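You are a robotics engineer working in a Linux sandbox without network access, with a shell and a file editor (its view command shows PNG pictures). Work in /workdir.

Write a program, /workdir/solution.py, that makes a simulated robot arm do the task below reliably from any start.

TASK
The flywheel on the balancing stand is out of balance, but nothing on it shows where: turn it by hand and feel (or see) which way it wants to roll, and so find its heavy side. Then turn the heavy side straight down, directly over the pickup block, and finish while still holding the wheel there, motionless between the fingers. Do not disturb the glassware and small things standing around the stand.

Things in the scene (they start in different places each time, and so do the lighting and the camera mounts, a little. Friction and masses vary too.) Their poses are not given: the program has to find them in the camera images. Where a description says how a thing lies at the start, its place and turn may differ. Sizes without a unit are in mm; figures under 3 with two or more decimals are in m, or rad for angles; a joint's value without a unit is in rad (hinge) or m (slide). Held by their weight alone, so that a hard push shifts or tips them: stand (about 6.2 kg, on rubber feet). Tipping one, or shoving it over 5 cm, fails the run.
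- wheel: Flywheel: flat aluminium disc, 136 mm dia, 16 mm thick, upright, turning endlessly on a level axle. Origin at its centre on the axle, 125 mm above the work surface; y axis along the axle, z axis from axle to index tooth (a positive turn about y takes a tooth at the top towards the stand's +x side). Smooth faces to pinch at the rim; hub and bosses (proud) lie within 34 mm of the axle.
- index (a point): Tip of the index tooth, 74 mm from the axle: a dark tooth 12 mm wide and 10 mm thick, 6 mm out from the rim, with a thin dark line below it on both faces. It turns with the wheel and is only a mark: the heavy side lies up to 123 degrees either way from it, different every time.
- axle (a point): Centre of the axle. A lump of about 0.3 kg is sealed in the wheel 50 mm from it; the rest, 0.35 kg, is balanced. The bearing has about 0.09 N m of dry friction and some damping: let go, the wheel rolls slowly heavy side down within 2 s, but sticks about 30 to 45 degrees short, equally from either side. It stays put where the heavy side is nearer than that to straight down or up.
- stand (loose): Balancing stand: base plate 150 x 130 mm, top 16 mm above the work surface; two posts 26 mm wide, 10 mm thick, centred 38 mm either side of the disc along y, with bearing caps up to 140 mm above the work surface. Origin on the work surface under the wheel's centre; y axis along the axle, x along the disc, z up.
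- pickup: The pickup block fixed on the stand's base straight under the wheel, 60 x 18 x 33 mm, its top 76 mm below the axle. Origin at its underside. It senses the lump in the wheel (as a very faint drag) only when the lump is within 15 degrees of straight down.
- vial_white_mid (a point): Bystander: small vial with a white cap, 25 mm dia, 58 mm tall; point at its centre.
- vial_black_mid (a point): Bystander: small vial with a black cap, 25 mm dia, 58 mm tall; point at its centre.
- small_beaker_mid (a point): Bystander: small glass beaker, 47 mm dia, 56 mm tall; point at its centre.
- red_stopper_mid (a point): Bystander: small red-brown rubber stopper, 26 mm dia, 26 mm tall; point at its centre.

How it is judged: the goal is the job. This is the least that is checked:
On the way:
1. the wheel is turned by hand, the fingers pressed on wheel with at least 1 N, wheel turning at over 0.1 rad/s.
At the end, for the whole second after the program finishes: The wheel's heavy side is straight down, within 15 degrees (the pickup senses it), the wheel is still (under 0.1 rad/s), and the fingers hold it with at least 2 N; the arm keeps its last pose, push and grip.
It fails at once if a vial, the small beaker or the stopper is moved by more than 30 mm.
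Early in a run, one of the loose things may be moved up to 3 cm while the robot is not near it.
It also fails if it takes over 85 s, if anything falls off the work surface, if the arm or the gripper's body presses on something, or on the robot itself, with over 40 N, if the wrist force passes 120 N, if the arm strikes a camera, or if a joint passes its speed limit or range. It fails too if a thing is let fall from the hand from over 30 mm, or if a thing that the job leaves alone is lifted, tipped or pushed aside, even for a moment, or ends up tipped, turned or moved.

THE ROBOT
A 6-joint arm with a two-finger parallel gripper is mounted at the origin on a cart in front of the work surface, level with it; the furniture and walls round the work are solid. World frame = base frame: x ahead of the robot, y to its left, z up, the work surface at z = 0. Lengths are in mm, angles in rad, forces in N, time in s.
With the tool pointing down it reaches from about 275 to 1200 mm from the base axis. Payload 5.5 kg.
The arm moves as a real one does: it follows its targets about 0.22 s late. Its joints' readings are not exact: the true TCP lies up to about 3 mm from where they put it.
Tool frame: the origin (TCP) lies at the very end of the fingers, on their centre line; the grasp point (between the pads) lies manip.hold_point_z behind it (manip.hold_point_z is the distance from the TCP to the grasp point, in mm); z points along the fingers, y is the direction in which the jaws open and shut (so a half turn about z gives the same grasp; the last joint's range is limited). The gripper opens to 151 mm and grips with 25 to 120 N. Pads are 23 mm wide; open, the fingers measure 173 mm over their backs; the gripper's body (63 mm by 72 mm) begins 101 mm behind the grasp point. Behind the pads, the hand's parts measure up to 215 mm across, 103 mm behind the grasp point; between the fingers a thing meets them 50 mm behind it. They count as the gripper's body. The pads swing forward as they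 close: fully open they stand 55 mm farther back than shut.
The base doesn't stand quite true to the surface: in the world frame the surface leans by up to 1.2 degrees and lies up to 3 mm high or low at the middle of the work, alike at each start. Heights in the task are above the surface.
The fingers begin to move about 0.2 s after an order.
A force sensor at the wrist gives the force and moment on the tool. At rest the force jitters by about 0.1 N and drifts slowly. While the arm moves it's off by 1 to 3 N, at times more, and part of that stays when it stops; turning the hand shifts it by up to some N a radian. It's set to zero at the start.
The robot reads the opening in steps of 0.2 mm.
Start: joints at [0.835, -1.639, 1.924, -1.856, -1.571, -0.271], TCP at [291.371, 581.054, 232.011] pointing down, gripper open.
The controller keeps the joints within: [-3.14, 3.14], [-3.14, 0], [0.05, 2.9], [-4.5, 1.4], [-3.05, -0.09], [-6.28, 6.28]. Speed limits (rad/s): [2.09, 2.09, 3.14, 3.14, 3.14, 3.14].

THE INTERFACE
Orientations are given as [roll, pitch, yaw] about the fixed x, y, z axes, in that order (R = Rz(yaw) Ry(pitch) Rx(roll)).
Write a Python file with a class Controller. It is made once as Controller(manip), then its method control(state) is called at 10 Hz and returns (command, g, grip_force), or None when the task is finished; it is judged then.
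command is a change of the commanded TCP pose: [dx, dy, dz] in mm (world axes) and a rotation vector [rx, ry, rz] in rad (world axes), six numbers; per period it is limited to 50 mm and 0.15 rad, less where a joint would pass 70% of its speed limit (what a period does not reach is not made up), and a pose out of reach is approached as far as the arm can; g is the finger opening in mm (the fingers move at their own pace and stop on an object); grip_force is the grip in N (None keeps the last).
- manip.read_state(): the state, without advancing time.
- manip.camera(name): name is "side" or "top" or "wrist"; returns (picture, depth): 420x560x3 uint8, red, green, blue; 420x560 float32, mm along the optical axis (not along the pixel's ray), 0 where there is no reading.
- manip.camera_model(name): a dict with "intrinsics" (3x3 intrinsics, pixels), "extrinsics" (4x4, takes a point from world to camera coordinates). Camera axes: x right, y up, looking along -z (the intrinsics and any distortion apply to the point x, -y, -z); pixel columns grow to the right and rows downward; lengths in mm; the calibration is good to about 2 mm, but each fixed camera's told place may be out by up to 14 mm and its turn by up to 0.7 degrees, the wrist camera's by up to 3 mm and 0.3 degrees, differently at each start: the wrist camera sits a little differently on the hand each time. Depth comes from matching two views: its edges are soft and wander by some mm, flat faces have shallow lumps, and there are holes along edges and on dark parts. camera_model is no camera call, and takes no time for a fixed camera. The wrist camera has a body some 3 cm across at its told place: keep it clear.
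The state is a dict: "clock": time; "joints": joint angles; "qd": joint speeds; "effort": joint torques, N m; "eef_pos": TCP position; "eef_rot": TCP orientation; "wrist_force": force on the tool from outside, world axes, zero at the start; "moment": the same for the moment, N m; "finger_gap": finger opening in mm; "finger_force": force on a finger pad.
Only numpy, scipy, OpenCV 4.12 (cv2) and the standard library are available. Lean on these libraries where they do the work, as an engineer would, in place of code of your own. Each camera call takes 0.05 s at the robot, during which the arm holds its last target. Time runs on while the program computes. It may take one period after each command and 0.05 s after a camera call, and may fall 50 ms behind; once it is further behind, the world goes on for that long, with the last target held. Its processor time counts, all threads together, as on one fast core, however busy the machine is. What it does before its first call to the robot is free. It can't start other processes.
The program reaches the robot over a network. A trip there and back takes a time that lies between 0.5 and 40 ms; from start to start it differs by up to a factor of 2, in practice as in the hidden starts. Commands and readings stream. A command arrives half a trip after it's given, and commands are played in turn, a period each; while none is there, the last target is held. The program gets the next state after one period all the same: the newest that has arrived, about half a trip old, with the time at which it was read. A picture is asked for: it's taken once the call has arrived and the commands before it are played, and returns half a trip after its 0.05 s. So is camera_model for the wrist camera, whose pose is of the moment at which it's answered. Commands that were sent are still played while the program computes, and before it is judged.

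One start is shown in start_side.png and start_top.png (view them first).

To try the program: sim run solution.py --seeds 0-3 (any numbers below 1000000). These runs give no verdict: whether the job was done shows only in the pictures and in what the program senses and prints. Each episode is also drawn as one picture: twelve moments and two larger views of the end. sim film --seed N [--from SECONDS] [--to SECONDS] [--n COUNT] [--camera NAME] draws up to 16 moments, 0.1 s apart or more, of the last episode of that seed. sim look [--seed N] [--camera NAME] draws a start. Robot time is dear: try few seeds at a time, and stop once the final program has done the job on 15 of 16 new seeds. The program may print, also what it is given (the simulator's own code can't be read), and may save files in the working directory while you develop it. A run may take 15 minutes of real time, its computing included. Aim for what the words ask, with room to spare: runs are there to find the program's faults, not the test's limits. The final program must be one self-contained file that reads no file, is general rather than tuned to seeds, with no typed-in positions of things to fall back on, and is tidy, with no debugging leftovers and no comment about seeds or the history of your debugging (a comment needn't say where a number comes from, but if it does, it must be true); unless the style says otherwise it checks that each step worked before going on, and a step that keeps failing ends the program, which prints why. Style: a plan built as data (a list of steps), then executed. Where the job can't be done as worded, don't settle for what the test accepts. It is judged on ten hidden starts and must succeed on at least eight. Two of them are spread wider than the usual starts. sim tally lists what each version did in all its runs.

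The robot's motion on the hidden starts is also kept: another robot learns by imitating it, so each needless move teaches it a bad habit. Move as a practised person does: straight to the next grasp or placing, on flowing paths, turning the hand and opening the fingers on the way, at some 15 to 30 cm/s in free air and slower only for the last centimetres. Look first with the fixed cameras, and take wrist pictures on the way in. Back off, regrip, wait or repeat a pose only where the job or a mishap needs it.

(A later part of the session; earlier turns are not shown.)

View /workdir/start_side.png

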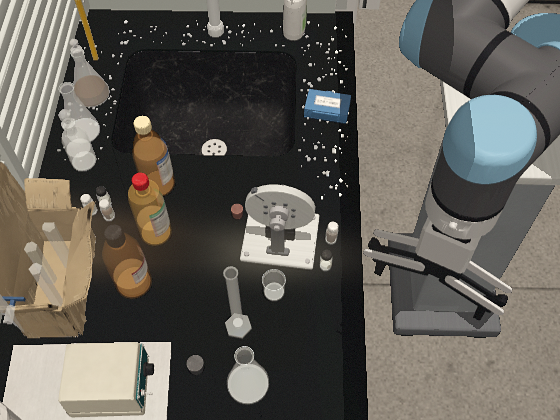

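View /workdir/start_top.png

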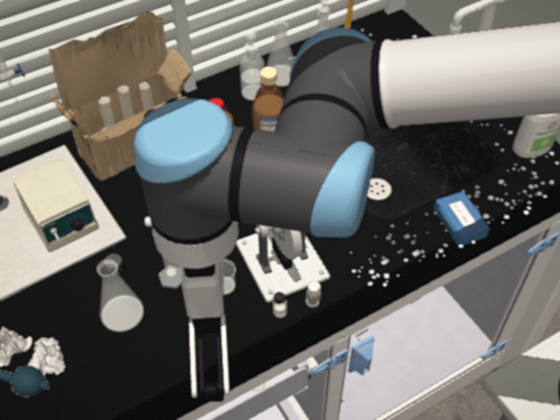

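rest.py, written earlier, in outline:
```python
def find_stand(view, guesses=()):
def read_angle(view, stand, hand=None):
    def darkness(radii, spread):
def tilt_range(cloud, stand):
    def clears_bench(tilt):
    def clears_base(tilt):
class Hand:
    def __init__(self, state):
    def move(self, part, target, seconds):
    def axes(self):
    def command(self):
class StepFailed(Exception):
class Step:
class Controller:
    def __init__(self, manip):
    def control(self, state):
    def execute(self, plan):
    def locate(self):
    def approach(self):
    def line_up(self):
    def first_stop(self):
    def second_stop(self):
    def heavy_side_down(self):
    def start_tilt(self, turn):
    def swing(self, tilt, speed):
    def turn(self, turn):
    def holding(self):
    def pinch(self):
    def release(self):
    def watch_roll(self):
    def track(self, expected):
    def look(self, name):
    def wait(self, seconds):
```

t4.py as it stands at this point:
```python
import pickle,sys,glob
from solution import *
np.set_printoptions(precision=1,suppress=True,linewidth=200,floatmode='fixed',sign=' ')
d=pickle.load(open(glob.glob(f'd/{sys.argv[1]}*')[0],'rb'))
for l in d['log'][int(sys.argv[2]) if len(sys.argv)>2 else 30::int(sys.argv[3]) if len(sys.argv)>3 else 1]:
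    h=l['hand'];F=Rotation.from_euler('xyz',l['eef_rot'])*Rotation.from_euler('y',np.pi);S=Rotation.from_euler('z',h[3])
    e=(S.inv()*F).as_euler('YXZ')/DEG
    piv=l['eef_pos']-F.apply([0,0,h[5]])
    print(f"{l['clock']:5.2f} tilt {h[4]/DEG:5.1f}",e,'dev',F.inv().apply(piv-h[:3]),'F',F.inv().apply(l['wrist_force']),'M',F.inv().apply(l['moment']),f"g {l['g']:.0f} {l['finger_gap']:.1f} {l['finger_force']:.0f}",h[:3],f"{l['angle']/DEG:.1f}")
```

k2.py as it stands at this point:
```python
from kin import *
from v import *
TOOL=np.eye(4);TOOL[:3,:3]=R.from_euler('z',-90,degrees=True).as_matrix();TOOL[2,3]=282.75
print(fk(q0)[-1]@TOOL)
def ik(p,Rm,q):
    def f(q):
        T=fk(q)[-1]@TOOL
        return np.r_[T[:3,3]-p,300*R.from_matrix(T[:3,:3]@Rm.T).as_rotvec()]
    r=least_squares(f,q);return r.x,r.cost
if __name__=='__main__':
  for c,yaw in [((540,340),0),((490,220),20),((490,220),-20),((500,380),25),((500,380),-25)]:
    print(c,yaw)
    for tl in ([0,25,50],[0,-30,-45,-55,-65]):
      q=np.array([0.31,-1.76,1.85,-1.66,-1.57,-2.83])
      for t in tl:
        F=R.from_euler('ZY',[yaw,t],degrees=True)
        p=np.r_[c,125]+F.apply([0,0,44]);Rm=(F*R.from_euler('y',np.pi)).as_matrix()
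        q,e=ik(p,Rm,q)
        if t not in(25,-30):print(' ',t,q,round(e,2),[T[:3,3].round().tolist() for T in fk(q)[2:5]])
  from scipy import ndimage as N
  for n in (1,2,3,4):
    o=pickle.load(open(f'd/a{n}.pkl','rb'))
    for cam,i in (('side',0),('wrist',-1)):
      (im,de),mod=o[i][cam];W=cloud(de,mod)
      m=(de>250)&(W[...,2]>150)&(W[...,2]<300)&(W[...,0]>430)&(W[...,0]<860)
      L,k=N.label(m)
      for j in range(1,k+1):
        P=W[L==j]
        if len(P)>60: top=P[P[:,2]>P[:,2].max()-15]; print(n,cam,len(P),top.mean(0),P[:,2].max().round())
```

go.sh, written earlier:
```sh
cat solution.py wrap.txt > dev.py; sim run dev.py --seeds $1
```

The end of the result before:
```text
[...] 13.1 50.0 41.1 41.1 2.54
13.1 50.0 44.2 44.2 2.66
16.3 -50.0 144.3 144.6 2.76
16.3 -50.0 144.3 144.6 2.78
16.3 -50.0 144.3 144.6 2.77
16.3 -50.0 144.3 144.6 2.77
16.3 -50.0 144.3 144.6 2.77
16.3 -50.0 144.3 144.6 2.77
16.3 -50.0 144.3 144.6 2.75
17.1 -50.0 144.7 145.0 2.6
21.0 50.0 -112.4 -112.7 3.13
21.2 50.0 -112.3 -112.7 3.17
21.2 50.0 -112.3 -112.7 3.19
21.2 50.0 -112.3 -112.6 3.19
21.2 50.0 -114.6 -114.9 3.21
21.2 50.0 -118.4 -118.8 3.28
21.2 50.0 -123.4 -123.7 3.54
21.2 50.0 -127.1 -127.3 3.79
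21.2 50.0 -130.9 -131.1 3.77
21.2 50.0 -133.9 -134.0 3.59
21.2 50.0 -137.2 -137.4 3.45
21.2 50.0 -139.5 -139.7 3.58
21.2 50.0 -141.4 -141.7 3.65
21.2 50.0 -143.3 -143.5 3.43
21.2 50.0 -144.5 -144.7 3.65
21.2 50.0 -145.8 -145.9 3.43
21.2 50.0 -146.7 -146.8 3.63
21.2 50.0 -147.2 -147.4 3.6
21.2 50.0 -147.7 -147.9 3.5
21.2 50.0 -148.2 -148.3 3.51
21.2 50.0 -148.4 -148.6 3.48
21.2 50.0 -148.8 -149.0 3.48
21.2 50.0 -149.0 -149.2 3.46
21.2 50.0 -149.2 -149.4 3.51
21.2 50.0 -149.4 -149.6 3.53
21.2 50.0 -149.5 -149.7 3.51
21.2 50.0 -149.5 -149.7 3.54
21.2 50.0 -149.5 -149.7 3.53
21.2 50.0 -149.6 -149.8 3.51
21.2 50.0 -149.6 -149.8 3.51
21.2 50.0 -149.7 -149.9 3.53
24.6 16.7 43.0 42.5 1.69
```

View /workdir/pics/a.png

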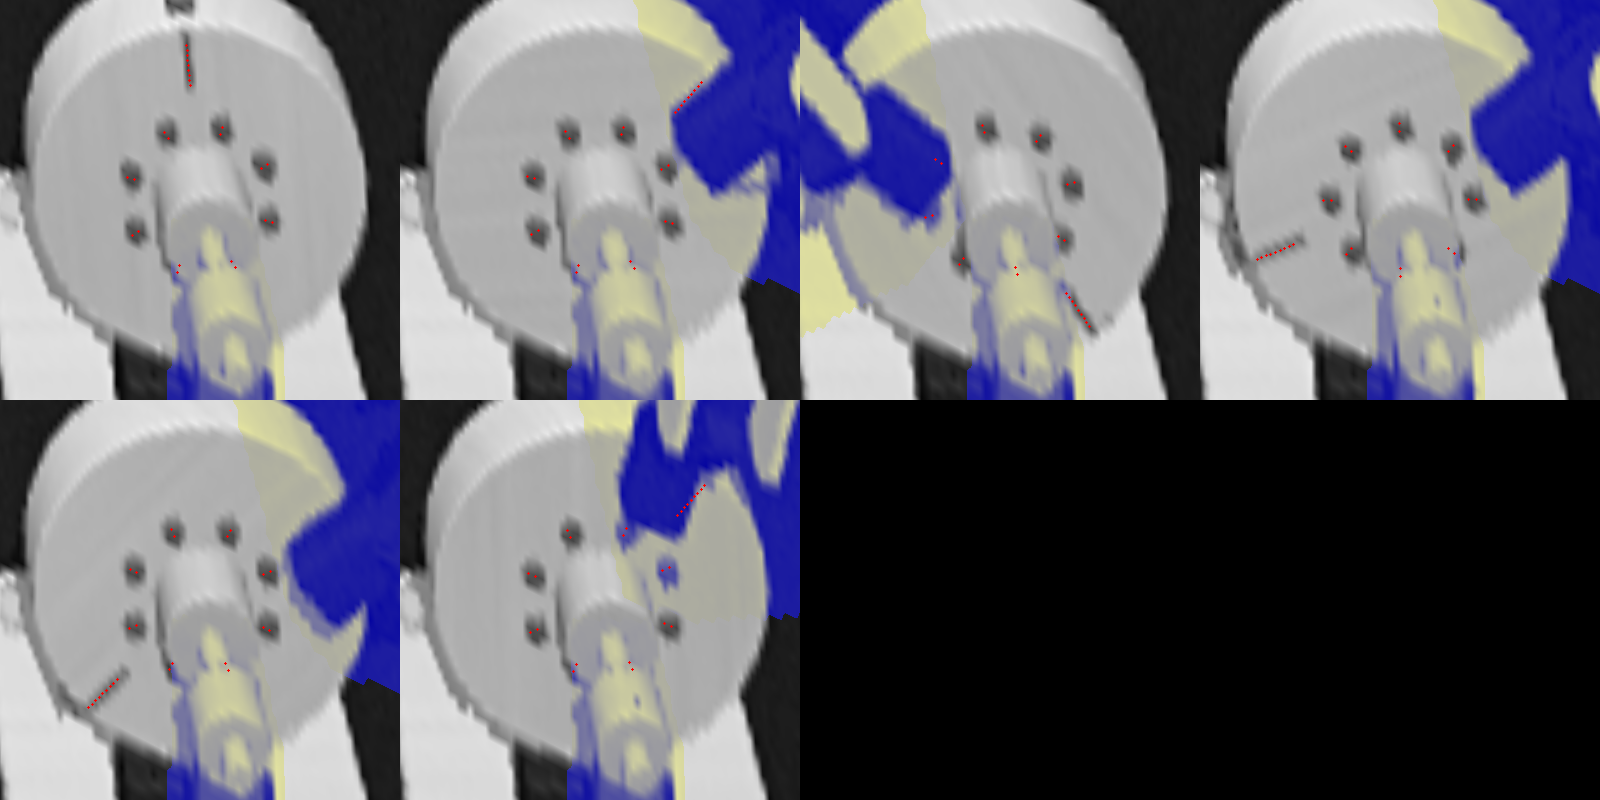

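```bash
cd /workdir; cat > solution.py <<'E'
"""Find the heavy side of a flywheel, turn it straight down and hold it there.

Let go, the wheel rolls heavy side down but sticks short, equally from either side. So the hand makes
it roll to a stop once from each side, the side camera reads both stops off the marks on its face,
and the hand turns it to the middle between them. Lengths are in mm, angles in rad, times in s.
"""
import itertools
from dataclasses import dataclass
from typing import Callable

import cv2
import numpy as np
from scipy import ndimage
from scipy.optimize import least_squares
from scipy.spatial.transform import Rotation

cv2.setNumThreads(1)
DEG = np.pi / 180
PERIOD = 0.1

# The stand in its own frame: origin at the wheel's centre, y along the axle, x away from the robot.
AXLE_HEIGHT = 125.0
WHEEL_RADIUS, WHEEL_HALF = 68.0, 8.0
PLATE_HALF = np.array([75.0, 65.0])
PLATE_TOP = 16.0 - AXLE_HEIGHT
PLATE_LIP = PLATE_TOP - 5.0                 # where the plate's bright side ends
DOT_RADIUS, DOT_PITCH = 29.0, 45 * DEG      # ring of dark dots, half a pitch off the index line
LINE_RADII = np.arange(46.0, 64.0, 2.0)
MARK_PLANE = WHEEL_HALF + 0.7

# Seeing.
MIN_CLOSE_OUTLINE, MIN_OUTLINE, GOOD_OUTLINE = 0.15, 0.35, 0.55     # shares of the outline matched
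MIN_MARKS = 0.3
HAND_DEPTH = 270.0                          # nearer than this the wrist camera sees the hand itself

# The hand. Its coordinates are explained in Hand.
PIVOT, YAW, TILT, RADIUS = slice(0, 3), 3, 4, 5
HOVER_RADIUS, PINCH_RADIUS = 150.0, 44.0
WRIST_RADIUS = 445.0                        # of the wrist joints' centre while pinching
MIN_WRIST_REACH = 275.0                     # from the base axis
CLEARANCE = 28.0
MIN_TILT, MAX_TILT = 25 * DEG, 56 * DEG
YAW_SPEED, FREE_SPEED, TURN_SPEED = 0.85, 0.8, 0.5      # mean speeds
ARC_SAG = 2.8                               # mm per (rad/s)^2 by which the lagging arm cuts inside an arc
STIFFNESS, FORCE_SLACK = 22.0, 2.5          # N/mm of the pinch; N that count as no force
OPEN_GAP, CLEAR_GAP, GRIP_FORCE = 60.0, 32.0, 25.0

# Turning the wheel. A quarter turn from rest lifts the heavy side to where it rolls.
PROBE_TURNS = (90 * DEG, -45 * DEG, -90 * DEG)
CROSS_TURN, EXTRA_TURN = 100 * DEG, 25 * DEG
MIN_ROLL, ROLL_TIMEOUT = 4 * DEG, 1.2
REST_BAND, REST_TIME, REST_TIMEOUT = 0.7 * DEG, 0.25, 5.0
STOP_RANGE = (20 * DEG, 55 * DEG)           # believable distances of a stop from straight down
MAX_SLIP, FINAL_TOLERANCE = 12 * DEG, 4 * DEG


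# ---------------------------------------------------------------- geometry

def wrap(angle, period=2 * np.pi):
    return (angle + period / 2) % period - period / 2


def polar(angle, radius, y=0.0):
    """Stand-frame points at an angle from straight up, positive towards +x."""
    return np.stack(np.broadcast_arrays(radius * np.sin(angle), y, radius * np.cos(angle)), -1)


def box(xs, ys, zs):
    return np.array(list(itertools.product(xs, ys, zs)), float)


@dataclass
class Frame:
    """A rigid pose in the world."""
    origin: np.ndarray
    axes: np.ndarray

    def to_world(self, points):
        return np.einsum("ij,...j->...i", self.axes, points) + self.origin

    def to_local(self, points):
        return np.einsum("ji,...j->...i", self.axes, points - self.origin)

    @property
    def yaw(self):
        return np.arctan2(self.axes[1, 0], self.axes[0, 0])


# ---------------------------------------------------------------- vision

class View:
    """One picture with its depth and camera pose."""

    def __init__(self, picture, depth, intrinsics, camera):
        self.grey = cv2.cvtColor(picture, cv2.COLOR_RGB2GRAY).astype(np.float32)
        self.depth, self.camera = depth, camera
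        self.focal, self.centre = np.diag(intrinsics)[:2], intrinsics[:2, 2]

    def project(self, points):
        local = self.camera.to_local(points)
        return local[..., :2] * [1, -1] / -local[..., 2:] * self.focal + self.centre

    def cloud(self, stride, beyond=0.0):
        rows, cols = np.nonzero(self.depth[::stride, ::stride] > beyond)
        rows, cols = rows * stride, cols * stride
        rays = (np.c_[cols, rows] - self.centre) / self.focal * [1, -1]
        return self.camera.to_world(np.c_[rays, -np.ones(len(rays))] * self.depth[rows, cols, None])


def sample(image, pixels):
    return ndimage.map_coordinates(image, [pixels[..., 1], pixels[..., 0]], order=1, cval=np.nan)


def wheel_candidates(cloud):
    """Rough poses of everything within reach that has the wheel's height and width, nearest first."""
    cell = 8.0
    reach = np.hypot(cloud[:, 0], cloud[:, 1])
    points = cloud[(cloud[:, 2] > AXLE_HEIGHT) & (cloud[:, 2] < AXLE_HEIGHT + 150) & (reach < 1100)]
    if not len(points):
        return []
    cells = ((points[:, :2] - points[:, :2].min(0)) / cell).astype(int)
    counts = np.zeros(cells.max(0) + 1)
    np.add.at(counts, tuple(cells.T), 1)
    labels, _ = ndimage.label(counts >= 3, np.ones((3, 3)))
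    owners = labels[tuple(cells.T)]
    candidates = []
    for label in 1 + np.flatnonzero(np.bincount(owners)[1:] >= 100):
        blob = points[owners == label]
        top = np.percentile(blob[:, 2], 98)
        cap = blob[blob[:, 2] > top - 35, :2]
        along = np.linalg.eigh(np.cov(cap.T))[1][:, 1]
        along *= np.sign(along @ cap.mean(0))
        if abs(top - AXLE_HEIGHT - WHEEL_RADIUS) < 45 and 70 < np.ptp(cap @ along) < 170:
            axes = Rotation.from_euler("z", np.arctan2(along[1], along[0])).as_matrix()
            candidates.append(Frame(np.r_[cap.mean(0), top - WHEEL_RADIUS], axes))
    return sorted(candidates, key=lambda frame: np.linalg.norm(frame.origin))


def outline(eye):
    """The stand's outline against the bench as seen from eye: points, tangents, and points just inside."""
    points, tangents, inside = [], [], []
    angles = np.arange(0, 360, 4) * DEG
    for side in (-1, 1):
        rim = polar(angles, WHEEL_RADIUS, side * WHEEL_HALF)
        sight = rim - eye
        silhouette = (np.sum(polar(angles, 1.0) * sight, 1) < 0) != (side * sight[:, 1] < 0)
        behind = rim + sight * ((PLATE_TOP - rim[:, 2]) / sight[:, 2])[:, None]
        keep = silhouette & (np.any(np.abs(behind[:, :2]) > PLATE_HALF + 8, 1) | (sight[:, 2] > 0))
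        points.append(rim[keep])
        tangents.append(polar(angles[keep] + np.pi / 2, 1.0))
        inside.append(polar(angles[keep], WHEEL_RADIUS - 1, side * (WHEEL_HALF - 1)))
        for axis in (0, 1):
            across, along = np.eye(3)[axis] * side, np.eye(3)[1 - axis]
            facing = across @ eye > PLATE_HALF[axis]
            line = np.outer(np.linspace(-0.9, 0.9, 20) * PLATE_HALF[1 - axis], along) + across * PLATE_HALF[axis]
            line[:, 2] = PLATE_LIP if facing else PLATE_TOP
            points.append(line)
            tangents.append(np.tile(along, (len(line), 1)))
            inside.append(line - across + [0, 0, 1 if facing else -1])
    return np.vstack(points), np.vstack(tangents), np.vstack(inside)


def match_outline(view, stand, reach):
    """Pair outline points with the strongest bright-to-dark edge within reach (pixels) across the outline.

    Returns the paired points, their edge pixels and normals, and the number of points tried."""
    points, tangents, inside = outline(stand.to_local(view.camera.origin))
    pixels = view.project(stand.to_world(points))
    normals = (view.project(stand.to_world(points + tangents)) - pixels)[:, ::-1] * [1, -1]
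    normals /= np.linalg.norm(normals, axis=1, keepdims=True)
    normals *= np.sign(np.sum(normals * (pixels - view.project(stand.to_world(inside))), 1))[:, None]
    offsets = np.arange(-reach - 2, reach + 2.01, 0.5)
    shade = sample(view.grey, pixels[:, None] + normals[:, None] * offsets[:, None])
    bright, dark = shade[:, :-6], shade[:, 6:]
    drop = np.nan_to_num((shade[:, 2:-4] - shade[:, 4:-2]) * (bright > 1.6 * dark + 10))
    weight = np.clip(drop - 0.6 * drop.max(1, keepdims=True), 0, None)
    weight *= np.abs(np.arange(drop.shape[1]) - drop.argmax(1)[:, None]) <= 3
    found = drop.max(1) > 12
    shift = np.sum(weight * offsets[3:-3], 1)[found] / weight.sum(1)[found]
    return points[found], pixels[found] + normals[found] * shift[:, None], normals[found], len(points)


def surface_distance(local):
    """Signed distance of stand-frame points from the wheel or, for low ones, from the plate's top."""
    radial = np.hypot(local[:, 0], local[:, 2]) - WHEEL_RADIUS
    axial = np.abs(local[:, 1]) - WHEEL_HALF
    wheel = np.hypot(np.maximum(radial, 0), np.maximum(axial, 0)) + np.minimum(np.maximum(radial, axial), 0)
    return np.where(local[:, 2] < PLATE_TOP + 30, local[:, 2] - PLATE_TOP, wheel)


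def fit_stand(view, cloud, stand, tolerances):
    """Fit the stand to edges and depth within narrowing tolerances; returns it and the share of outline matched."""
    distance = np.linalg.norm(view.camera.origin - stand.origin)
    mm_per_pixel, depth_noise = distance / view.focal[0], distance / 100
    cloud = cloud[np.linalg.norm(cloud - stand.origin, axis=1) < 180]

    def posed(p):
        return Frame(p[:3], Rotation.from_euler("xyz", p[3:], degrees=True).as_matrix())

    def misfit(p):
        pose = posed(p)
        off_edge = np.sum((view.project(pose.to_world(points)) - edges) * normals, 1) * mm_per_pixel
        lean = p[3:5]
        return np.r_[off_edge * 3 / tolerance, surface_distance(pose.to_local(surface)) / depth_noise, lean]

    p = np.r_[stand.origin, Rotation.from_matrix(stand.axes).as_euler("xyz", degrees=True)]
    for tolerance in tolerances:
        points, edges, normals, total = match_outline(view, stand, np.ceil(tolerance / mm_per_pixel))
        local = stand.to_local(cloud)
        near = np.abs(surface_distance(local)) < tolerance + depth_noise
        wheel = near & (np.hypot(local[:, 0], local[:, 2]) > 36) & (local[:, 2] > -25)
        plate = (near & np.all(np.abs(local[:, :2]) < PLATE_HALF - 10, 1)
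                 & (np.abs(local[:, 0]) > 35) & (local[:, 2] < PLATE_TOP + 30))
        if len(points) < 12 or wheel.sum() < 20:
            return stand, 0.0
        surface = np.vstack([cloud[part][::part.sum() // 100 + 1] for part in (wheel, plate)])
        p = least_squares(misfit, p, loss="cauchy", x_scale="jac", max_nfev=6).x
        stand = posed(p)
    return stand, np.sum(np.abs(misfit(p)[:len(points)]) < 1.5) / total


def find_stand(view, cloud, guesses):
    """The best fit of the stand from a series of rough poses, or None."""
    best, best_share = None, MIN_OUTLINE
    for guess in guesses:
        stand, share = fit_stand(view, cloud, guess, (24, 12, 6, 4))
        if share > best_share:
            best, best_share = stand, share
        if share > GOOD_OUTLINE:
            break
    return best


def read_angle(view, stand, hand=None):
    """The index's angle from the marks on the near face, or None.

    While the post or the hand hides the index line, it is only good modulo DOT_PITCH."""
    side = np.sign(stand.to_local(view.camera.origin)[1])
    blockers = [box((-15, 15), (20 * side, 50 * side), (PLATE_TOP, 12))]
    if hand is not None:
        fingers = np.vstack([box((-14, 14), (-30, 30), [0]), box((-26, 26), (-60, 60), (70, 200))])
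        blockers.append(Rotation.from_euler("y", hand[TILT]).apply(fingers + [0, 0, hand[RADIUS]]))
    clear = np.ones_like(view.grey)
    for corners in blockers:
        hull = cv2.convexHull(view.project(stand.to_world(corners)).round().astype(np.int32))
        cv2.fillConvexPoly(clear, hull, 0)
    angles = np.arange(720) * DEG / 2

    def darkness(radii):
        """For each angle, how much darker the face is there than on both sides; below zero if seen blank."""
        pixels = [view.project(stand.to_world(polar(angles[:, None] + step / radii, radii, side * MARK_PLANE)))
                  for step in (-8.0, 0.0, 8.0)]
        left, middle, right = (sample(view.grey, p) for p in pixels)
        around = np.minimum(left, right)
        contrast = np.clip((around - middle) / (around + 15), 0, 0.6) - 0.04
        return np.nan_to_num(contrast * sample(clear, pixels[1])).mean(1)

    dots = darkness(DOT_RADIUS + np.array([-1.5, 1.5]))
    dot_steps = np.round(np.arange(DOT_PITCH / 2, 2 * np.pi, DOT_PITCH) / angles[1]).astype(int)
    score = 3 * darkness(LINE_RADII) + sum(np.roll(dots, step) for step in dot_steps)
    score = ndimage.gaussian_filter1d(score, 3, mode="wrap")
    return wrap(angles[score.argmax()]) if score.max() > MIN_MARKS else None


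def tilt_range(cloud, stand):
    """The tilts between which to work: the arm must not fold up, nor lean into what is behind the stand."""
    local = stand.to_local(cloud)
    local = local[(local[:, 0] > WHEEL_RADIUS + 25) & (np.abs(local[:, 1]) < 70 + CLEARANCE) & (local[:, 2] > 0)]

    def clears_bench(tilt):
        below, _, along = Rotation.from_euler("y", -tilt).apply(local).T
        half_thickness = np.where(along < 270, 36, 62)
        return not np.any((below < half_thickness + CLEARANCE) & (along < WRIST_RADIUS + 60))

    def clears_base(tilt):
        return np.linalg.norm(stand.to_world(polar(tilt, WRIST_RADIUS))[:2]) > MIN_WRIST_REACH

    tilts = np.arange(MAX_TILT, MIN_TILT, -DEG)
    back = next(filter(clears_base, -tilts), -MIN_TILT)
    front = next(filter(clears_bench, tilts), MIN_TILT)
    half = min(front - back, CROSS_TURN) / 2
    middle = np.clip(0, back + half, front - half)
    return middle - half, middle + half


# ---------------------------------------------------------------- motion

class Hand:
    """The commanded pose as [pivot x, y, z, yaw, tilt, radius].

    The fingers point at the pivot from radius away and lean by tilt about the jaws' axis, with the wrist
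    camera on the robot's side. With the pivot on the axle, a change of tilt turns the wheel.
    Moves add up, so that overlapping ones blend into one path."""

    def __init__(self, state):
        yaw = wrap(state["eef_rot"][2] - np.pi)
        self.now = np.r_[state["eef_pos"] - [0, 0, HOVER_RADIUS], yaw, 0.0, HOVER_RADIUS]
        self.goal = self.now.copy()
        self.sent = np.array(state["eef_pos"]), Rotation.from_euler("xyz", state["eef_rot"])
        self.moves = []
        self.in_flight = np.zeros(3)    # part of the giving way that the arm has not carried out yet

    def axes(self):
        return Rotation.from_euler("ZY", self.now[[YAW, TILT]])

    def move(self, part, target, seconds):
        change = np.zeros(6)
        change[part] = target - self.goal[part]
        self.goal += change
        progress = (1 - np.cos(np.linspace(0, np.pi, int(np.ceil(seconds / PERIOD)) + 1))) / 2
        self.moves.append(list(np.outer(np.diff(progress), change)))

    def give_way(self, force):
        """Shift the pivot with the force along the axle and along the fingers, which the bearing cannot follow."""
        local = self.axes().inv().apply(force) * [0, 1, 1]
        strain = (local - np.clip(local, -FORCE_SLACK, FORCE_SLACK)) / STIFFNESS
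        shift = np.clip(0.4 * (strain - self.in_flight) * (strain != 0), -0.7, 0.7)
        self.in_flight += shift
        self.now[PIVOT] += self.axes().apply(shift)
        self.goal[PIVOT] += self.axes().apply(shift)

    def command(self):
        """Advance one period and return the change of the TCP pose."""
        step = sum((move.pop(0) for move in self.moves), np.zeros(6))
        self.moves = [move for move in self.moves if move]
        self.now += step
        self.in_flight *= 0.7
        radius = self.now[RADIUS] + ARC_SAG * (step[TILT] / PERIOD) ** 2
        position = self.now[PIVOT] + self.axes().apply([0, 0, radius])
        rotation = self.axes() * Rotation.from_euler("y", np.pi)
        change = np.r_[position - self.sent[0], (rotation * self.sent[1].inv()).as_rotvec()]
        self.sent = position, rotation
        return change


# ---------------------------------------------------------------- the job

class StepFailed(Exception):
    """A step's check did not pass."""


@dataclass
class Step:
    name: str
    action: Callable    # a generator that yields once per control period and raises StepFailed
    tries: int
    needed: Callable = lambda: True


class Controller:
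    def __init__(self, manip):
        self.manip = manip
        self.state = self.hand = None
        self.opening = OPEN_GAP
        self.stand = None       # the stand's pose by the wrist camera, for the hand
        self.seen_stand = None  # its pose by the side camera, for reading the wheel's angle
        self.tilts = None
        self.angle = None       # the wheel's angle, unwrapped
        self.rolling = 0        # direction of the last roll seen
        self.stops = []         # (direction of the roll, angle at which the wheel stuck)
        self.probes = itertools.cycle(PROBE_TURNS)
        self.run = self.execute([
            Step("find the stand", self.locate, tries=3),
            Step("bring the fingers astride the rim", self.approach, tries=2),
            Step("line up with the wheel", self.line_up, tries=3),
            Step("set the wheel rolling", self.set_rolling, tries=3, needed=lambda: not self.rolling),
            Step("see where it sticks", self.first_stop, tries=2),
            Step("see where it sticks from the other side", self.second_stop, tries=3),
            Step("turn the heavy side down and hold it", self.heavy_side_down, tries=3),
        ])

    def control(self, state):
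        self.state = state
        self.hand = self.hand or Hand(state)
        try:
            next(self.run)
        except StopIteration:
            return None
        if self.opening < CLEAR_GAP:
            self.hand.give_way(self.state["wrist_force"])
        return self.hand.command(), self.opening, GRIP_FORCE

    def execute(self, plan):
        for step in plan:
            if not step.needed():
                continue
            for attempt in range(1, step.tries + 1):
                try:
                    yield from step.action()
                    break
                except StepFailed as failure:
                    print(f"Try {attempt} to {step.name}: {failure}.")
                    yield from self.finish_moves()
            else:
                print(f"Giving up: could not {step.name}.")
                return

    # Steps

    def locate(self):
        view = self.look("side")
        cloud = view.cloud(1)
        self.seen_stand = find_stand(view, cloud, wheel_candidates(cloud))
        self.angle = self.seen_stand and read_angle(view, self.seen_stand)
        if self.angle is None:
            raise StepFailed("no wheel in the side picture")
        self.tilts = tilt_range(cloud, self.seen_stand)
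        yield from ()

    def approach(self):
        """One flowing move; on the way, see whether the wheel rolls by itself and aim by the wrist camera."""
        hand = self.hand
        hand.move(PIVOT, self.seen_stand.origin, 2.2)
        hand.move(YAW, self.seen_stand.yaw, 0.1 + abs(self.seen_stand.yaw - hand.goal[YAW]) / YAW_SPEED)
        yield from self.wait(0.9)
        view = self.look("side")
        yield
        self.refit_side(view)
        angle = read_angle(view, self.seen_stand)
        if angle is not None and abs(wrap(angle - self.angle)) > MIN_ROLL:
            self.rolling = np.sign(wrap(angle - self.angle))
        yield from self.wait(0.4)
        hand.move(TILT, self.start_tilt(self.rolling * CROSS_TURN or PROBE_TURNS[0]), 1.9)
        yield from self.wait(0.6)
        view = self.look("wrist")
        yield
        cloud = view.cloud(2, beyond=HAND_DEPTH)
        nearby = [c for c in wheel_candidates(cloud) if np.linalg.norm(c.origin - self.seen_stand.origin) < 90]
        self.stand = find_stand(view, cloud, nearby + [self.seen_stand])
        if self.stand is None:
            hand.move(TILT, 0.0, 1.9)
            raise StepFailed("no wheel in the wrist picture")
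        hand.move(PIVOT, self.stand.origin, 0.7)
        hand.move(YAW, self.stand.yaw, 0.7)
        hand.move(RADIUS, PINCH_RADIUS, 1.4)
        yield from self.finish_moves()

    def line_up(self):
        view = self.look("wrist")
        stand, share = fit_stand(view, view.cloud(2), self.stand, (9, 4))
        if share < MIN_CLOSE_OUTLINE or np.linalg.norm(stand.origin - self.stand.origin) > 15:
            raise StepFailed("the wheel is not between the fingers")
        self.opening = CLEAR_GAP
        self.hand.move(PIVOT, stand.origin, 0.2)
        self.hand.move(YAW, stand.yaw, 0.2)
        yield from self.wait(0.2)
        self.refit_side(self.look("side"))

    def set_rolling(self):
        yield from self.turn(next(self.probes))
        yield from self.let_go()

    def first_stop(self):
        yield from self.swing(self.start_tilt(self.rolling * CROSS_TURN), FREE_SPEED)
        self.await_stop()

    def second_stop(self):
        direction, first = self.stops[-1]
        yield from self.turn(direction * max(CROSS_TURN - direction * (self.angle - first), EXTRA_TURN))
        yield from self.let_go()
        self.await_stop()
        if self.rolling == direction or not STOP_RANGE[0] < direction * (self.angle - first) / 2 < STOP_RANGE[1]:
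            raise StepFailed("the wheel did not roll back to a matching stop")

    def heavy_side_down(self):
        (_, first), (_, second) = self.stops[-2:]
        middle = (first + second) / 2
        yield from self.turn(middle - self.angle)
        error = abs(self.angle - middle)
        if error > FINAL_TOLERANCE:
            raise StepFailed(f"the wheel is {error / DEG:.0f} degrees off")
        print(f"The wheel stuck {abs(second - middle) / DEG:.1f} degrees short on either side; "
              f"it is held {error / DEG:.1f} degrees from the middle.")

    # Handling the wheel

    def start_tilt(self, turn):
        """The tilt nearest the present one from which the hand has most room for a turn."""
        back, front = self.tilts
        turn = np.clip(turn, back - front, front - back)
        return np.clip(self.hand.goal[TILT], back - min(turn, 0), front - max(turn, 0))

    def swing(self, tilt, speed):
        angle = abs(tilt - self.hand.goal[TILT])
        if angle > DEG / 2:
            self.hand.move(TILT, tilt, 0.4 + angle / speed)
            yield from self.finish_moves()

    def turn(self, turn):
        """Pinch the rim and turn the wheel by an angle, or by as much of it as there is room for."""
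        start = self.start_tilt(turn)
        if abs(start - self.hand.goal[TILT]) > DEG / 2:
            self.opening = CLEAR_GAP
            while self.holding():
                yield
            yield from self.swing(start, FREE_SPEED)
        yield from self.pinch()
        self.track(self.angle)
        end = np.clip(start + turn, *self.tilts)
        expected = self.angle + end - start
        yield from self.swing(end, TURN_SPEED)
        self.track(expected)
        if not self.holding() or abs(self.angle - expected) > MAX_SLIP:
            raise StepFailed("the wheel did not follow the fingers")

    def holding(self):
        return self.state["finger_force"] > GRIP_FORCE / 4 and abs(self.state["finger_gap"] - 2 * WHEEL_HALF) < 4

    def pinch(self):
        self.opening = 0.0
        deadline = self.state["clock"] + 2.0
        while not self.holding():
            if self.state["clock"] > deadline:
                self.opening = CLEAR_GAP
                raise StepFailed("the fingers did not close on the wheel")
            yield

    def let_go(self):
        """Open the fingers and see which way the wheel starts to roll."""
        self.opening = CLEAR_GAP
        yield
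        start, deadline = self.angle, self.state["clock"] + ROLL_TIMEOUT
        while abs(self.angle - start) < MIN_ROLL:
            if self.state["clock"] > deadline:
                raise StepFailed("the wheel stayed where it was let go")
            self.track(self.angle)
        self.rolling = np.sign(self.angle - start)

    def await_stop(self):
        """Follow the free wheel until it has stuck, and record where."""
        self.track(self.angle)
        mark, since = self.angle, self.state["clock"]
        deadline = since + REST_TIMEOUT
        while self.state["clock"] - since < REST_TIME:
            if self.state["clock"] > deadline:
                raise StepFailed("the wheel does not come to rest")
            self.track(self.angle)
            if abs(self.angle - mark) > REST_BAND:
                mark, since = self.angle, self.state["clock"]
        self.stops.append((self.rolling, self.angle))

    # Looking and waiting

    def look(self, name):
        """Take a picture. The wrist camera may be moving, so its pose is asked before and after."""
        before = self.manip.camera_model(name)
        picture, depth = self.manip.camera(name)
        after = self.manip.camera_model(name)
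        self.state = self.manip.read_state()
        pose = 0.8 * np.linalg.inv(before["extrinsics"]) + 0.2 * np.linalg.inv(after["extrinsics"])
        camera = Frame(pose[:3, 3], Rotation.from_matrix(pose[:3, :3]).as_matrix())
        return View(picture, depth, after["intrinsics"], camera)

    def refit_side(self, view):
        """Follow the stand in the side camera, in case it has been moved."""
        cloud = view.cloud(1)
        guesses = [self.seen_stand] + ([self.stand] if self.stand else wheel_candidates(cloud))
        self.seen_stand = find_stand(view, cloud, guesses) or self.seen_stand

    def track(self, expected):
        """Read the wheel's angle, taking it to be within half a dot pitch of the expected one."""
        angle = read_angle(self.look("side"), self.seen_stand, self.hand.now)
        if angle is None:
            raise StepFailed("the marks on the wheel cannot be seen")
        self.angle = expected + wrap(angle - expected, DOT_PITCH)

    def wait(self, seconds):
        for _ in range(round(seconds / PERIOD)):
            yield

    def finish_moves(self):
        while self.hand.moves:
            yield
        yield from self.wait(0.3)
E
cat > t7.py <<'E'
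import pickle,sys,glob,os
from solution import *
np.set_printoptions(precision=1,suppress=True,linewidth=200)
for f in sorted(glob.glob('d/r*'),key=os.path.getmtime)[-int(sys.argv[1]):]:
    L=pickle.load(open(f,'rb'))['log'];out=[]
    for g,grp in itertools.groupby(L,key=lambda l:l['finger_force']>5):
        grp=list(grp)
        if not g: continue
        F=np.array([(Rotation.from_euler('xyz',l['eef_rot'])*Rotation.from_euler('y',np.pi)).inv().apply(l['wrist_force']) for l in grp])
        S=Rotation.from_euler('z',grp[0]['hand'][3]).inv()
        print(f[2:12],f"t {grp[0]['clock']:4.1f} tilt {grp[0]['hand'][4]/DEG:4.0f}>{grp[-1]['hand'][4]/DEG:4.0f} F0",F[0],'min',F.min(0),'max',F.max(0),'end',F[-1],'piv',S.apply(grp[-1]['hand'][:3]-grp[0]['hand'][:3]),f"wheel {(grp[-1]['angle']-grp[1]['angle'])/DEG:.1f}")
    print('   maxq',np.max([l['joints'] for l in L],0),np.min([l['joints'] for l in L],0))
E
bash go.sh 1-4; python3 t7.py 4
```

```text
seed 1: ran (15.09 s, 0.12 s of it while the program computed)
  peaks (forces smoothed over 0.04 s; joint_speed as a share of its limit): {'wrist_N': 32.28, 'joint_speed': 0.51}
  printed:
    The wheel stuck 36.3 degrees short on either side; it is held 0.8 degrees from the middle.
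    r16673_893 tilts [-50.  50.] hand [ 5.5804e+02  3.2426e+02  1.2491e+02 -4.0000e-02 -2.4000e-01  4.4000e+01]
seed 2: ran (22.52 s, 0.05 s of it while the program computed)
  peaks (forces smoothed over 0.04 s; joint_speed as a share of its limit): {'wrist_N': 23.63, 'joint_speed': 0.5}
  printed:
    The wheel stuck 33.3 degrees short on either side; it is held 0.3 degrees from the middle.
    r16707_209 tilts [-50.  50.] hand [ 5.6538e+02  3.2311e+02  1.2325e+02 -2.4000e-01  2.9000e-01  4.4000e+01]
seed 3: ran (20.38 s, 0.06 s of it while the program computed)
  peaks (forces smoothed over 0.04 s; joint_speed as a share of its limit): {'wrist_N': 15.37, 'joint_speed': 0.56}
  printed:
    The wheel stuck 38.7 degrees short on either side; it is held 1.3 degrees from the middle.
    r16693_929 tilts [-46.  53.] hand [ 5.5381e+02  2.2116e+02  1.2684e+02  2.3000e-01 -1.3000e-01  4.4000e+01]
seed 4: ran (20.41 s, 0.14 s of it while the program computed)
  peaks (forces smoothed over 0.04 s; joint_speed as a share of its limit): {'wrist_N': 43.93, 'joint_speed': 0.54}
  printed:
    The wheel stuck 34.5 degrees short on either side; it is held 1.5 degrees from the middle.
    r16700_10 tilts [-56.  44.] hand [ 6.0457e+02  2.6928e+02  1.2576e+02  5.0000e-02 -3.8000e-01  4.4000e+01]
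seed 1 drawn, picture: /workdir/pics/film_12_1.png
seed 2 drawn, picture: /workdir/pics/film_12_2.png
seed 3 drawn, picture: /workdir/pics/film_12_3.png
seed 4 drawn, picture: /workdir/pics/film_12_4.png
4 run
r16673_893 t  5.2 tilt   50> -50 F0 [-1.1  9.4  4.6] min [ -1.1   2.  -10.4] max [ 7.9 10.3 20. ] end [ 7.7  8.6 -5.4] piv [-0.1  1.5  1.3] wheel -72.5
r16673_893 t 11.7 tilt  -50> -14 F0 [-1.4  9.3  9.1] min [-5.6 -3.5 -6.8] max [ 1.4  9.3 32.5] end [ 1.4  3.7 -4.8] piv [-1.   0.2  1.1] wheel 36.5
   maxq [ 0.8 -1.   2.6 -1.1 -1.4 -0.3] [ 0.1 -1.8  1.4 -3.3 -2.  -3. ]
r16693_929 t  4.7 tilt  -37>  53 F0 [-1.9 -2.6  8.4] min [-2.5 -2.9 -6.8] max [0.8 8.9 8.4] end [-1.3  6.5  4.1] piv [0.1 1.  0. ] wheel 76.5
r16693_929 t 10.6 tilt   53> -46 F0 [-0.8  7.3  4.6] min [-2.6 -8.7 -7.6] max [ 2.3  7.3 11.7] end [ 1.7 -7.5 -4.3] piv [-0.2 -0.6 -0. ] wheel -77.5
r16693_929 t 16.9 tilt  -46>  -7 F0 [-2.3 -8.1 13.1] min [-3.4 -8.1 -6.1] max [ 2.1  1.7 13.1] end [ 1.3  1.4 -1.5] piv [-0.3 -0.2  0.2] wheel 36.5
   maxq [ 0.8 -1.   2.8 -1.  -1.3 -0.3] [-0.1 -2.2  1.4 -3.  -1.6 -3.4]
r16700_10. t  4.8 tilt  -46>  44 F0 [-0.1 -1.8  9.8] min [ -7.5  -3.7 -10.6] max [ 0.1  9.  19.4] end [-7.2  6.2 -6.2] piv [-1.2  1.  -0.3] wheel 68.5
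r16700_10. t 10.7 tilt   44> -56 F0 [-0.2  8.5  4.5] min [ -0.2 -11.4 -16.1] max [ 8.6  8.5 28.2] end [ 8.1 -4.5 -8.2] piv [-0.2 -0.7  1.4] wheel -68.5
r16700_10. t 17.0 tilt  -56> -21 F0 [ 0.9 -5.3  9.3] min [ -3.9  -8.9 -15. ] max [ 4.4  3.3 43.2] end [ 3.7  2.9 -8.6] piv [-1.2 -0.4  0.8] wheel 32.5
   maxq [ 0.8 -1.   2.7 -1.1 -1.5 -0.3] [ 0.1 -2.   1.4 -3.7 -1.8 -3.1]
r16707_209 t  4.8 tilt  -40>  50 F0 [ -1.  -12.9  17.3] min [ -2.5 -12.9 -16.3] max [ 1.2  0.3 17.3] end [ -1.9  -2.  -10.1] piv [-1.5 -0.8 -1.6] wheel 98.0
r16707_209 t 12.8 tilt  -50>  50 F0 [-0.2 -3.5  9.1] min [-9.1 -9.9 -5. ] max [-0.   2.7 21.3] end [-8.6  1.7 -4.2] piv [-1.1 -0.6  1. ] wheel 66.0
r16707_209 t 19.2 tilt   50>  17 F0 [-0.7  2.   2.4] min [-0.7 -0.2  0. ] max [2.5 2.7 4.8] end [2.1 0.5 4.8] piv [0.  0.  0.1] wheel -33.0
   maxq [ 0.8 -1.1  2.5 -1.1 -1.3 -0.3] [ 0.1 -1.8  1.4 -3.1 -2.2 -2.9]
```

```bash
cd /workdir; python3 t4.py r16700 0 | awk '$1>14.0' | cut -c1-150; cat > k3.py <<'E'
from k2 import *
for c,yaw in [((604,270),3),((554,221),13),((558,324),-2),((565,323),-14),((530,380),20)]:
  out=[];q=np.array([0.31,-1.76,1.85,-1.66,-1.57,-2.83])
  for t in (45,30,15,0,-15,-30,-40,-50):
    qs=[]
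    for h in (-3,3):
        F=R.from_euler('ZY',[yaw,t+h],degrees=True);q,_=ik(np.r_[c,125]+F.apply([0,0,44]),(F*R.from_euler('y',np.pi)).as_matrix(),q);qs.append(q)
    T=fk(np.mean(qs,0))[-1]@TOOL;F=R.from_euler('ZY',[yaw,t],degrees=True)
    out.append(F.inv().apply(T[:3,3]+T[:3,2]*44-np.r_[c,125])/np.radians(3)**2)
  print(c,yaw);print(np.array(out).T.round())
E
python3 k3.py
```

View /workdir/pics/film_12_4.png

```text
14.03 tilt -52.0 [-45.3  -0.1   0.0] dev [ 2.3  0.0 -1.3] F [ 6.4 -8.7  9.8] M [-2.8 -0.3  0.2] g 0 14.8 28 [ 605.0  269.9  125.5] 104.5
14.12 tilt -53.4 [-47.7  -0.1   0.0] dev [ 2.0 -0.0 -1.2] F [ 7.7 -7.0  1.4] M [-2.3 -0.6  0.1] g 0 14.8 27 [ 605.0  269.8  125.5] 104.5
14.22 tilt -54.5 [-49.7  -0.1   0.0] dev [ 1.8 -0.0 -1.0] F [ 8.1 -6.9 -4.8] M [-2.0 -0.8  0.1] g 0 14.8 26 [ 605.1  269.8  125.4] 104.5
14.32 tilt -55.4 [-51.5  -0.1  -0.0] dev [ 1.6 -0.1 -0.8] F [  8.0  -6.1 -10.8] M [-1.6 -0.9  0.1] g 0 14.8 25 [ 605.3  269.8  125.3] 104.5
14.43 tilt -55.8 [-52.9  -0.1  -0.0] dev [ 1.5 -0.1 -0.5] F [  8.6  -5.9 -14.0] M [-1.4 -0.8  0.1] g 0 14.8 25 [ 605.4  269.8  125.2] 104.5
14.53 tilt -56.0 [-54.1  -0.0  -0.0] dev [ 1.4 -0.2 -0.3] F [  8.5  -5.2 -15.5] M [-1.2 -0.7  0.1] g 0 14.8 25 [ 605.6  269.8  125.1] 104.5
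14.62 tilt -56.0 [-55.0  -0.0  -0.0] dev [ 1.5 -0.2 -0.2] F [  8.4  -4.4 -15.9] M [-1.1 -0.7  0.1] g 0 14.6 25 [ 605.7  269.8  125.0] 104.5
14.72 tilt -56.0 [-55.5  -0.0  -0.0] dev [ 1.5 -0.2 -0.0] F [  8.0  -4.2 -16.1] M [-1.0 -0.7  0.1] g 0 14.6 25 [ 605.8  269.8  125.0] 104.5
14.82 tilt -56.0 [-55.9  -0.0  -0.0] dev [ 1.6 -0.2  0.0] F [  8.3  -4.5 -14.3] M [-1.0 -0.6  0.1] g 0 14.6 26 [ 605.9  269.8  124.9] 104.5
14.93 tilt -56.0 [-56.0  -0.0  -0.0] dev [ 1.6 -0.2 -0.0] F [  8.2  -4.3 -11.4] M [-1.0 -0.6  0.1] g 32 14.6 26 [ 605.9  269.8  124.9] 6.0
15.08 tilt -56.0 [-56.1  -0.0  -0.0] dev [ 1.6 -0.2 -0.1] F [ 8.1 -4.5 -8.2] M [-1.0 -0.5  0.1] g 0 14.6 27 [ 605.9  269.8  124.9] 36.0
16.69 tilt -56.0 [-56.0   0.0   0.0] dev [ 0.0  0.0  0.0] F [ 0.4 -0.0 -0.1] M [ 0.0  2.6 -0.0] g 0 32.1 0 [ 605.9  269.8  124.9] 36.0
16.79 tilt -56.0 [-56.0   0.0  -0.0] dev [ 0.0  0.0 -0.0] F [ 0.3  0.1 -0.2] M [-0.0  2.6 -0.0] g 0 32.1 0 [ 605.9  269.8  124.9] 36.0
16.89 tilt -56.0 [-56.0   0.0   0.0] dev [ 0.0  0.0 -0.0] F [ 0.4 -0.0 -0.2] M [ 0.0  2.6 -0.0] g 0 19.0 0 [ 605.9  269.8  124.9] 36.0
16.99 tilt -55.7 [-56.0  -0.0  -0.0] dev [ 0.1 -0.3  0.0] F [ 0.9 -5.3  9.3] M [-1.7  2.4  0.2] g 0 15.0 24 [ 605.8  269.7  125.0] 36.5
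17.15 tilt -54.8 [-56.0  -0.0  -0.0] dev [ 0.1 -0.3 -0.1] F [ 0.9 -5.2  9.0] M [-1.7  2.4  0.2] g 0 15.0 24 [ 605.7  269.7  125.0] 36.5
17.25 tilt -53.4 [-55.9  -0.0  -0.0] dev [-0.0 -0.3 -0.1] F [ 0.7 -5.1  7.5] M [-1.5  2.5  0.1] g 0 15.0 24 [ 605.7  269.6  125.1] 36.5
17.35 tilt -51.5 [-55.5  -0.0   0.0] dev [-0.1 -0.3 -0.2] F [ 1.1 -4.7  8.2] M [-1.5  2.3  0.1] g 0 15.0 24 [ 605.6  269.6  125.1] 36.5
17.45 tilt -49.1 [-54.7  -0.0   0.0] dev [-0.1 -0.2 -0.3] F [ 0.6 -5.2 11.7] M [-1.6  2.2  0.1] g 0 15.0 25 [ 605.5  269.6  125.2] 36.5
17.55 tilt -46.4 [-53.4  -0.0   0.0] dev [ 0.0 -0.2 -0.7] F [ 0.6 -5.6 19.5] M [-1.9  2.3  0.1] g 0 15.0 26 [ 605.3  269.5  125.3] 36.5
17.65 tilt -43.5 [-51.6  -0.0   0.0] dev [ 0.2 -0.0 -1.2] F [ 0.1 -7.4 29.3] M [-2.4  2.5  0.2] g 0 15.0 27 [ 605.1  269.5  125.6] 36.5
17.75 tilt -40.3 [-49.4  -0.0   0.0] dev [ 0.5  0.1 -1.7] F [-0.8 -8.2 38.1] M [-2.8  3.0  0.2] g 0 15.0 28 [ 604.8  269.4  125.9] 36.5
17.85 tilt -37.2 [-46.9  -0.0   0.0] dev [ 0.8  0.2 -2.2] F [-3.1 -8.9 43.2] M [-3.1  3.7  0.3] g 0 15.0 29 [ 604.5  269.3  126.3] 36.5
17.95 tilt -34.0 [-44.1  -0.1   0.1] dev [ 1.1  0.3 -2.4] F [-3.9 -8.3 38.9] M [-3.1  4.1  0.4] g 0 15.0 28 [ 604.2  269.2  126.6] 36.5
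18.05 tilt -31.1 [-41.1  -0.1   0.1] dev [ 1.2  0.3 -2.2] F [-3.9 -7.2 28.4] M [-2.5  4.0  0.4] g 0 15.0 27 [ 604.2  269.2  126.7] 36.5
18.15 tilt -28.4 [-37.9  -0.1   0.1] dev [ 1.0  0.3 -1.9] F [-2.7 -4.7 14.3] M [-1.7  3.4  0.3] g 0 15.0 25 [ 604.2  269.2  126.6] 36.5
18.25 tilt -26.0 [-34.8  -0.0   0.1] dev [ 0.8  0.2 -1.6] F [-1.7 -3.0  1.9] M [-0.8  2.5  0.3] g 0 14.8 25 [ 604.2  269.2  126.6] 36.5
18.35 tilt -24.1 [-31.9  -0.0   0.1] dev [ 0.5  0.2 -1.1] F [ 0.3 -1.3 -6.5] M [-0.1  1.5  0.3] g 0 14.8 25 [ 604.3  269.2  126.5] 36.5
18.45 tilt -22.7 [-29.2  -0.0   0.0] dev [ 0.3  0.2 -0.8] F [  2.0   0.9 -11.3] M [ 0.5  0.8  0.3] g 0 14.6 25 [ 604.4  269.2  126.3] 36.5
18.55 tilt -21.8 [-26.8  -0.0   0.0] dev [ 0.0  0.2 -0.5] F [  2.9   1.9 -14.6] M [ 1.0  0.2  0.3] g 0 14.6 25 [ 604.4  269.2  126.1] 36.5
18.65 tilt -21.5 [-24.9   0.0   0.0] dev [-0.1  0.2 -0.4] F [  3.7   2.9 -15.0] M [ 1.3 -0.2  0.3] g 0 14.6 25 [ 604.5  269.2  126.0] 36.5
18.75 tilt -21.5 [-23.4   0.0   0.0] dev [-0.2  0.2 -0.2] F [  4.4   3.3 -14.2] M [ 1.5 -0.4  0.3] g 0 14.6 26 [ 604.5  269.3  125.9] 36.5
18.85 tilt -21.5 [-22.4   0.0   0.0] dev [-0.1  0.2 -0.1] F [  4.0   3.3 -12.1] M [ 1.5 -0.4  0.4] g 0 14.6 26 [ 604.5  269.3  125.8] 36.5
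18.95 tilt -21.5 [-21.9   0.0   0.0] dev [-0.1  0.2 -0.1] F [  4.0   3.0 -10.0] M [ 1.4 -0.4  0.4] g 0 14.6 26 [ 604.6  269.3  125.8] 36.5
19.05 tilt -21.5 [-21.7   0.0   0.0] dev [-0.1  0.2 -0.1] F [ 3.7  2.9 -8.6] M [ 1.4 -0.3  0.4] g 0 14.6 26 [ 604.6  269.3  125.8] 69.0
[[  0.45   0.89   0.   291.57]
 [  0.89  -0.45   0.   581.38]
 [  0.     0.    -1.   232.  ]
 [  0.     0.     0.     1.  ]]
(604, 270) 3
[[  19.   32.   48.   69.   92.  109.  100.   59.]
 [  -2.   -0.    2.    7.   16.   38.   67.  111.]
 [ -56.  -58.  -74. -110. -182. -322. -474. -651.]]
(554, 221) 13
[[   5.   13.   25.   39.   57.   76.   80.   23.]
 [   3.    1.   -2.   -7.  -17.  -45.  -91. -215.]
 [ -59.  -52.  -55.  -70. -108. -196. -328. -657.]]
(558, 324) -2
[[  11.   20.   32.   47.   66.   84.   90.  100.]
 [  -9.   -5.    0.   10.   33.   87.  155.  254.]
 [ -73.  -75.  -91. -128. -197. -318. -430. -527.]]
(565, 323) -14
[[   7.   10.   15.   21.   30.   41.   52.   85.]
 [ -21.  -17.  -12.    0.   28.   93.  170.  285.]
 [ -91.  -99. -119. -157. -215. -298. -357. -395.]]
(530, 380) 20
[[  18.   31.   47.   68.   91.  110.  101.   38.]
 [  -0.   -0.    0.    0.    0.    1.    2.    3.]
 [ -53.  -53.  -66.  -98. -165. -304. -472. -715.]]
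```

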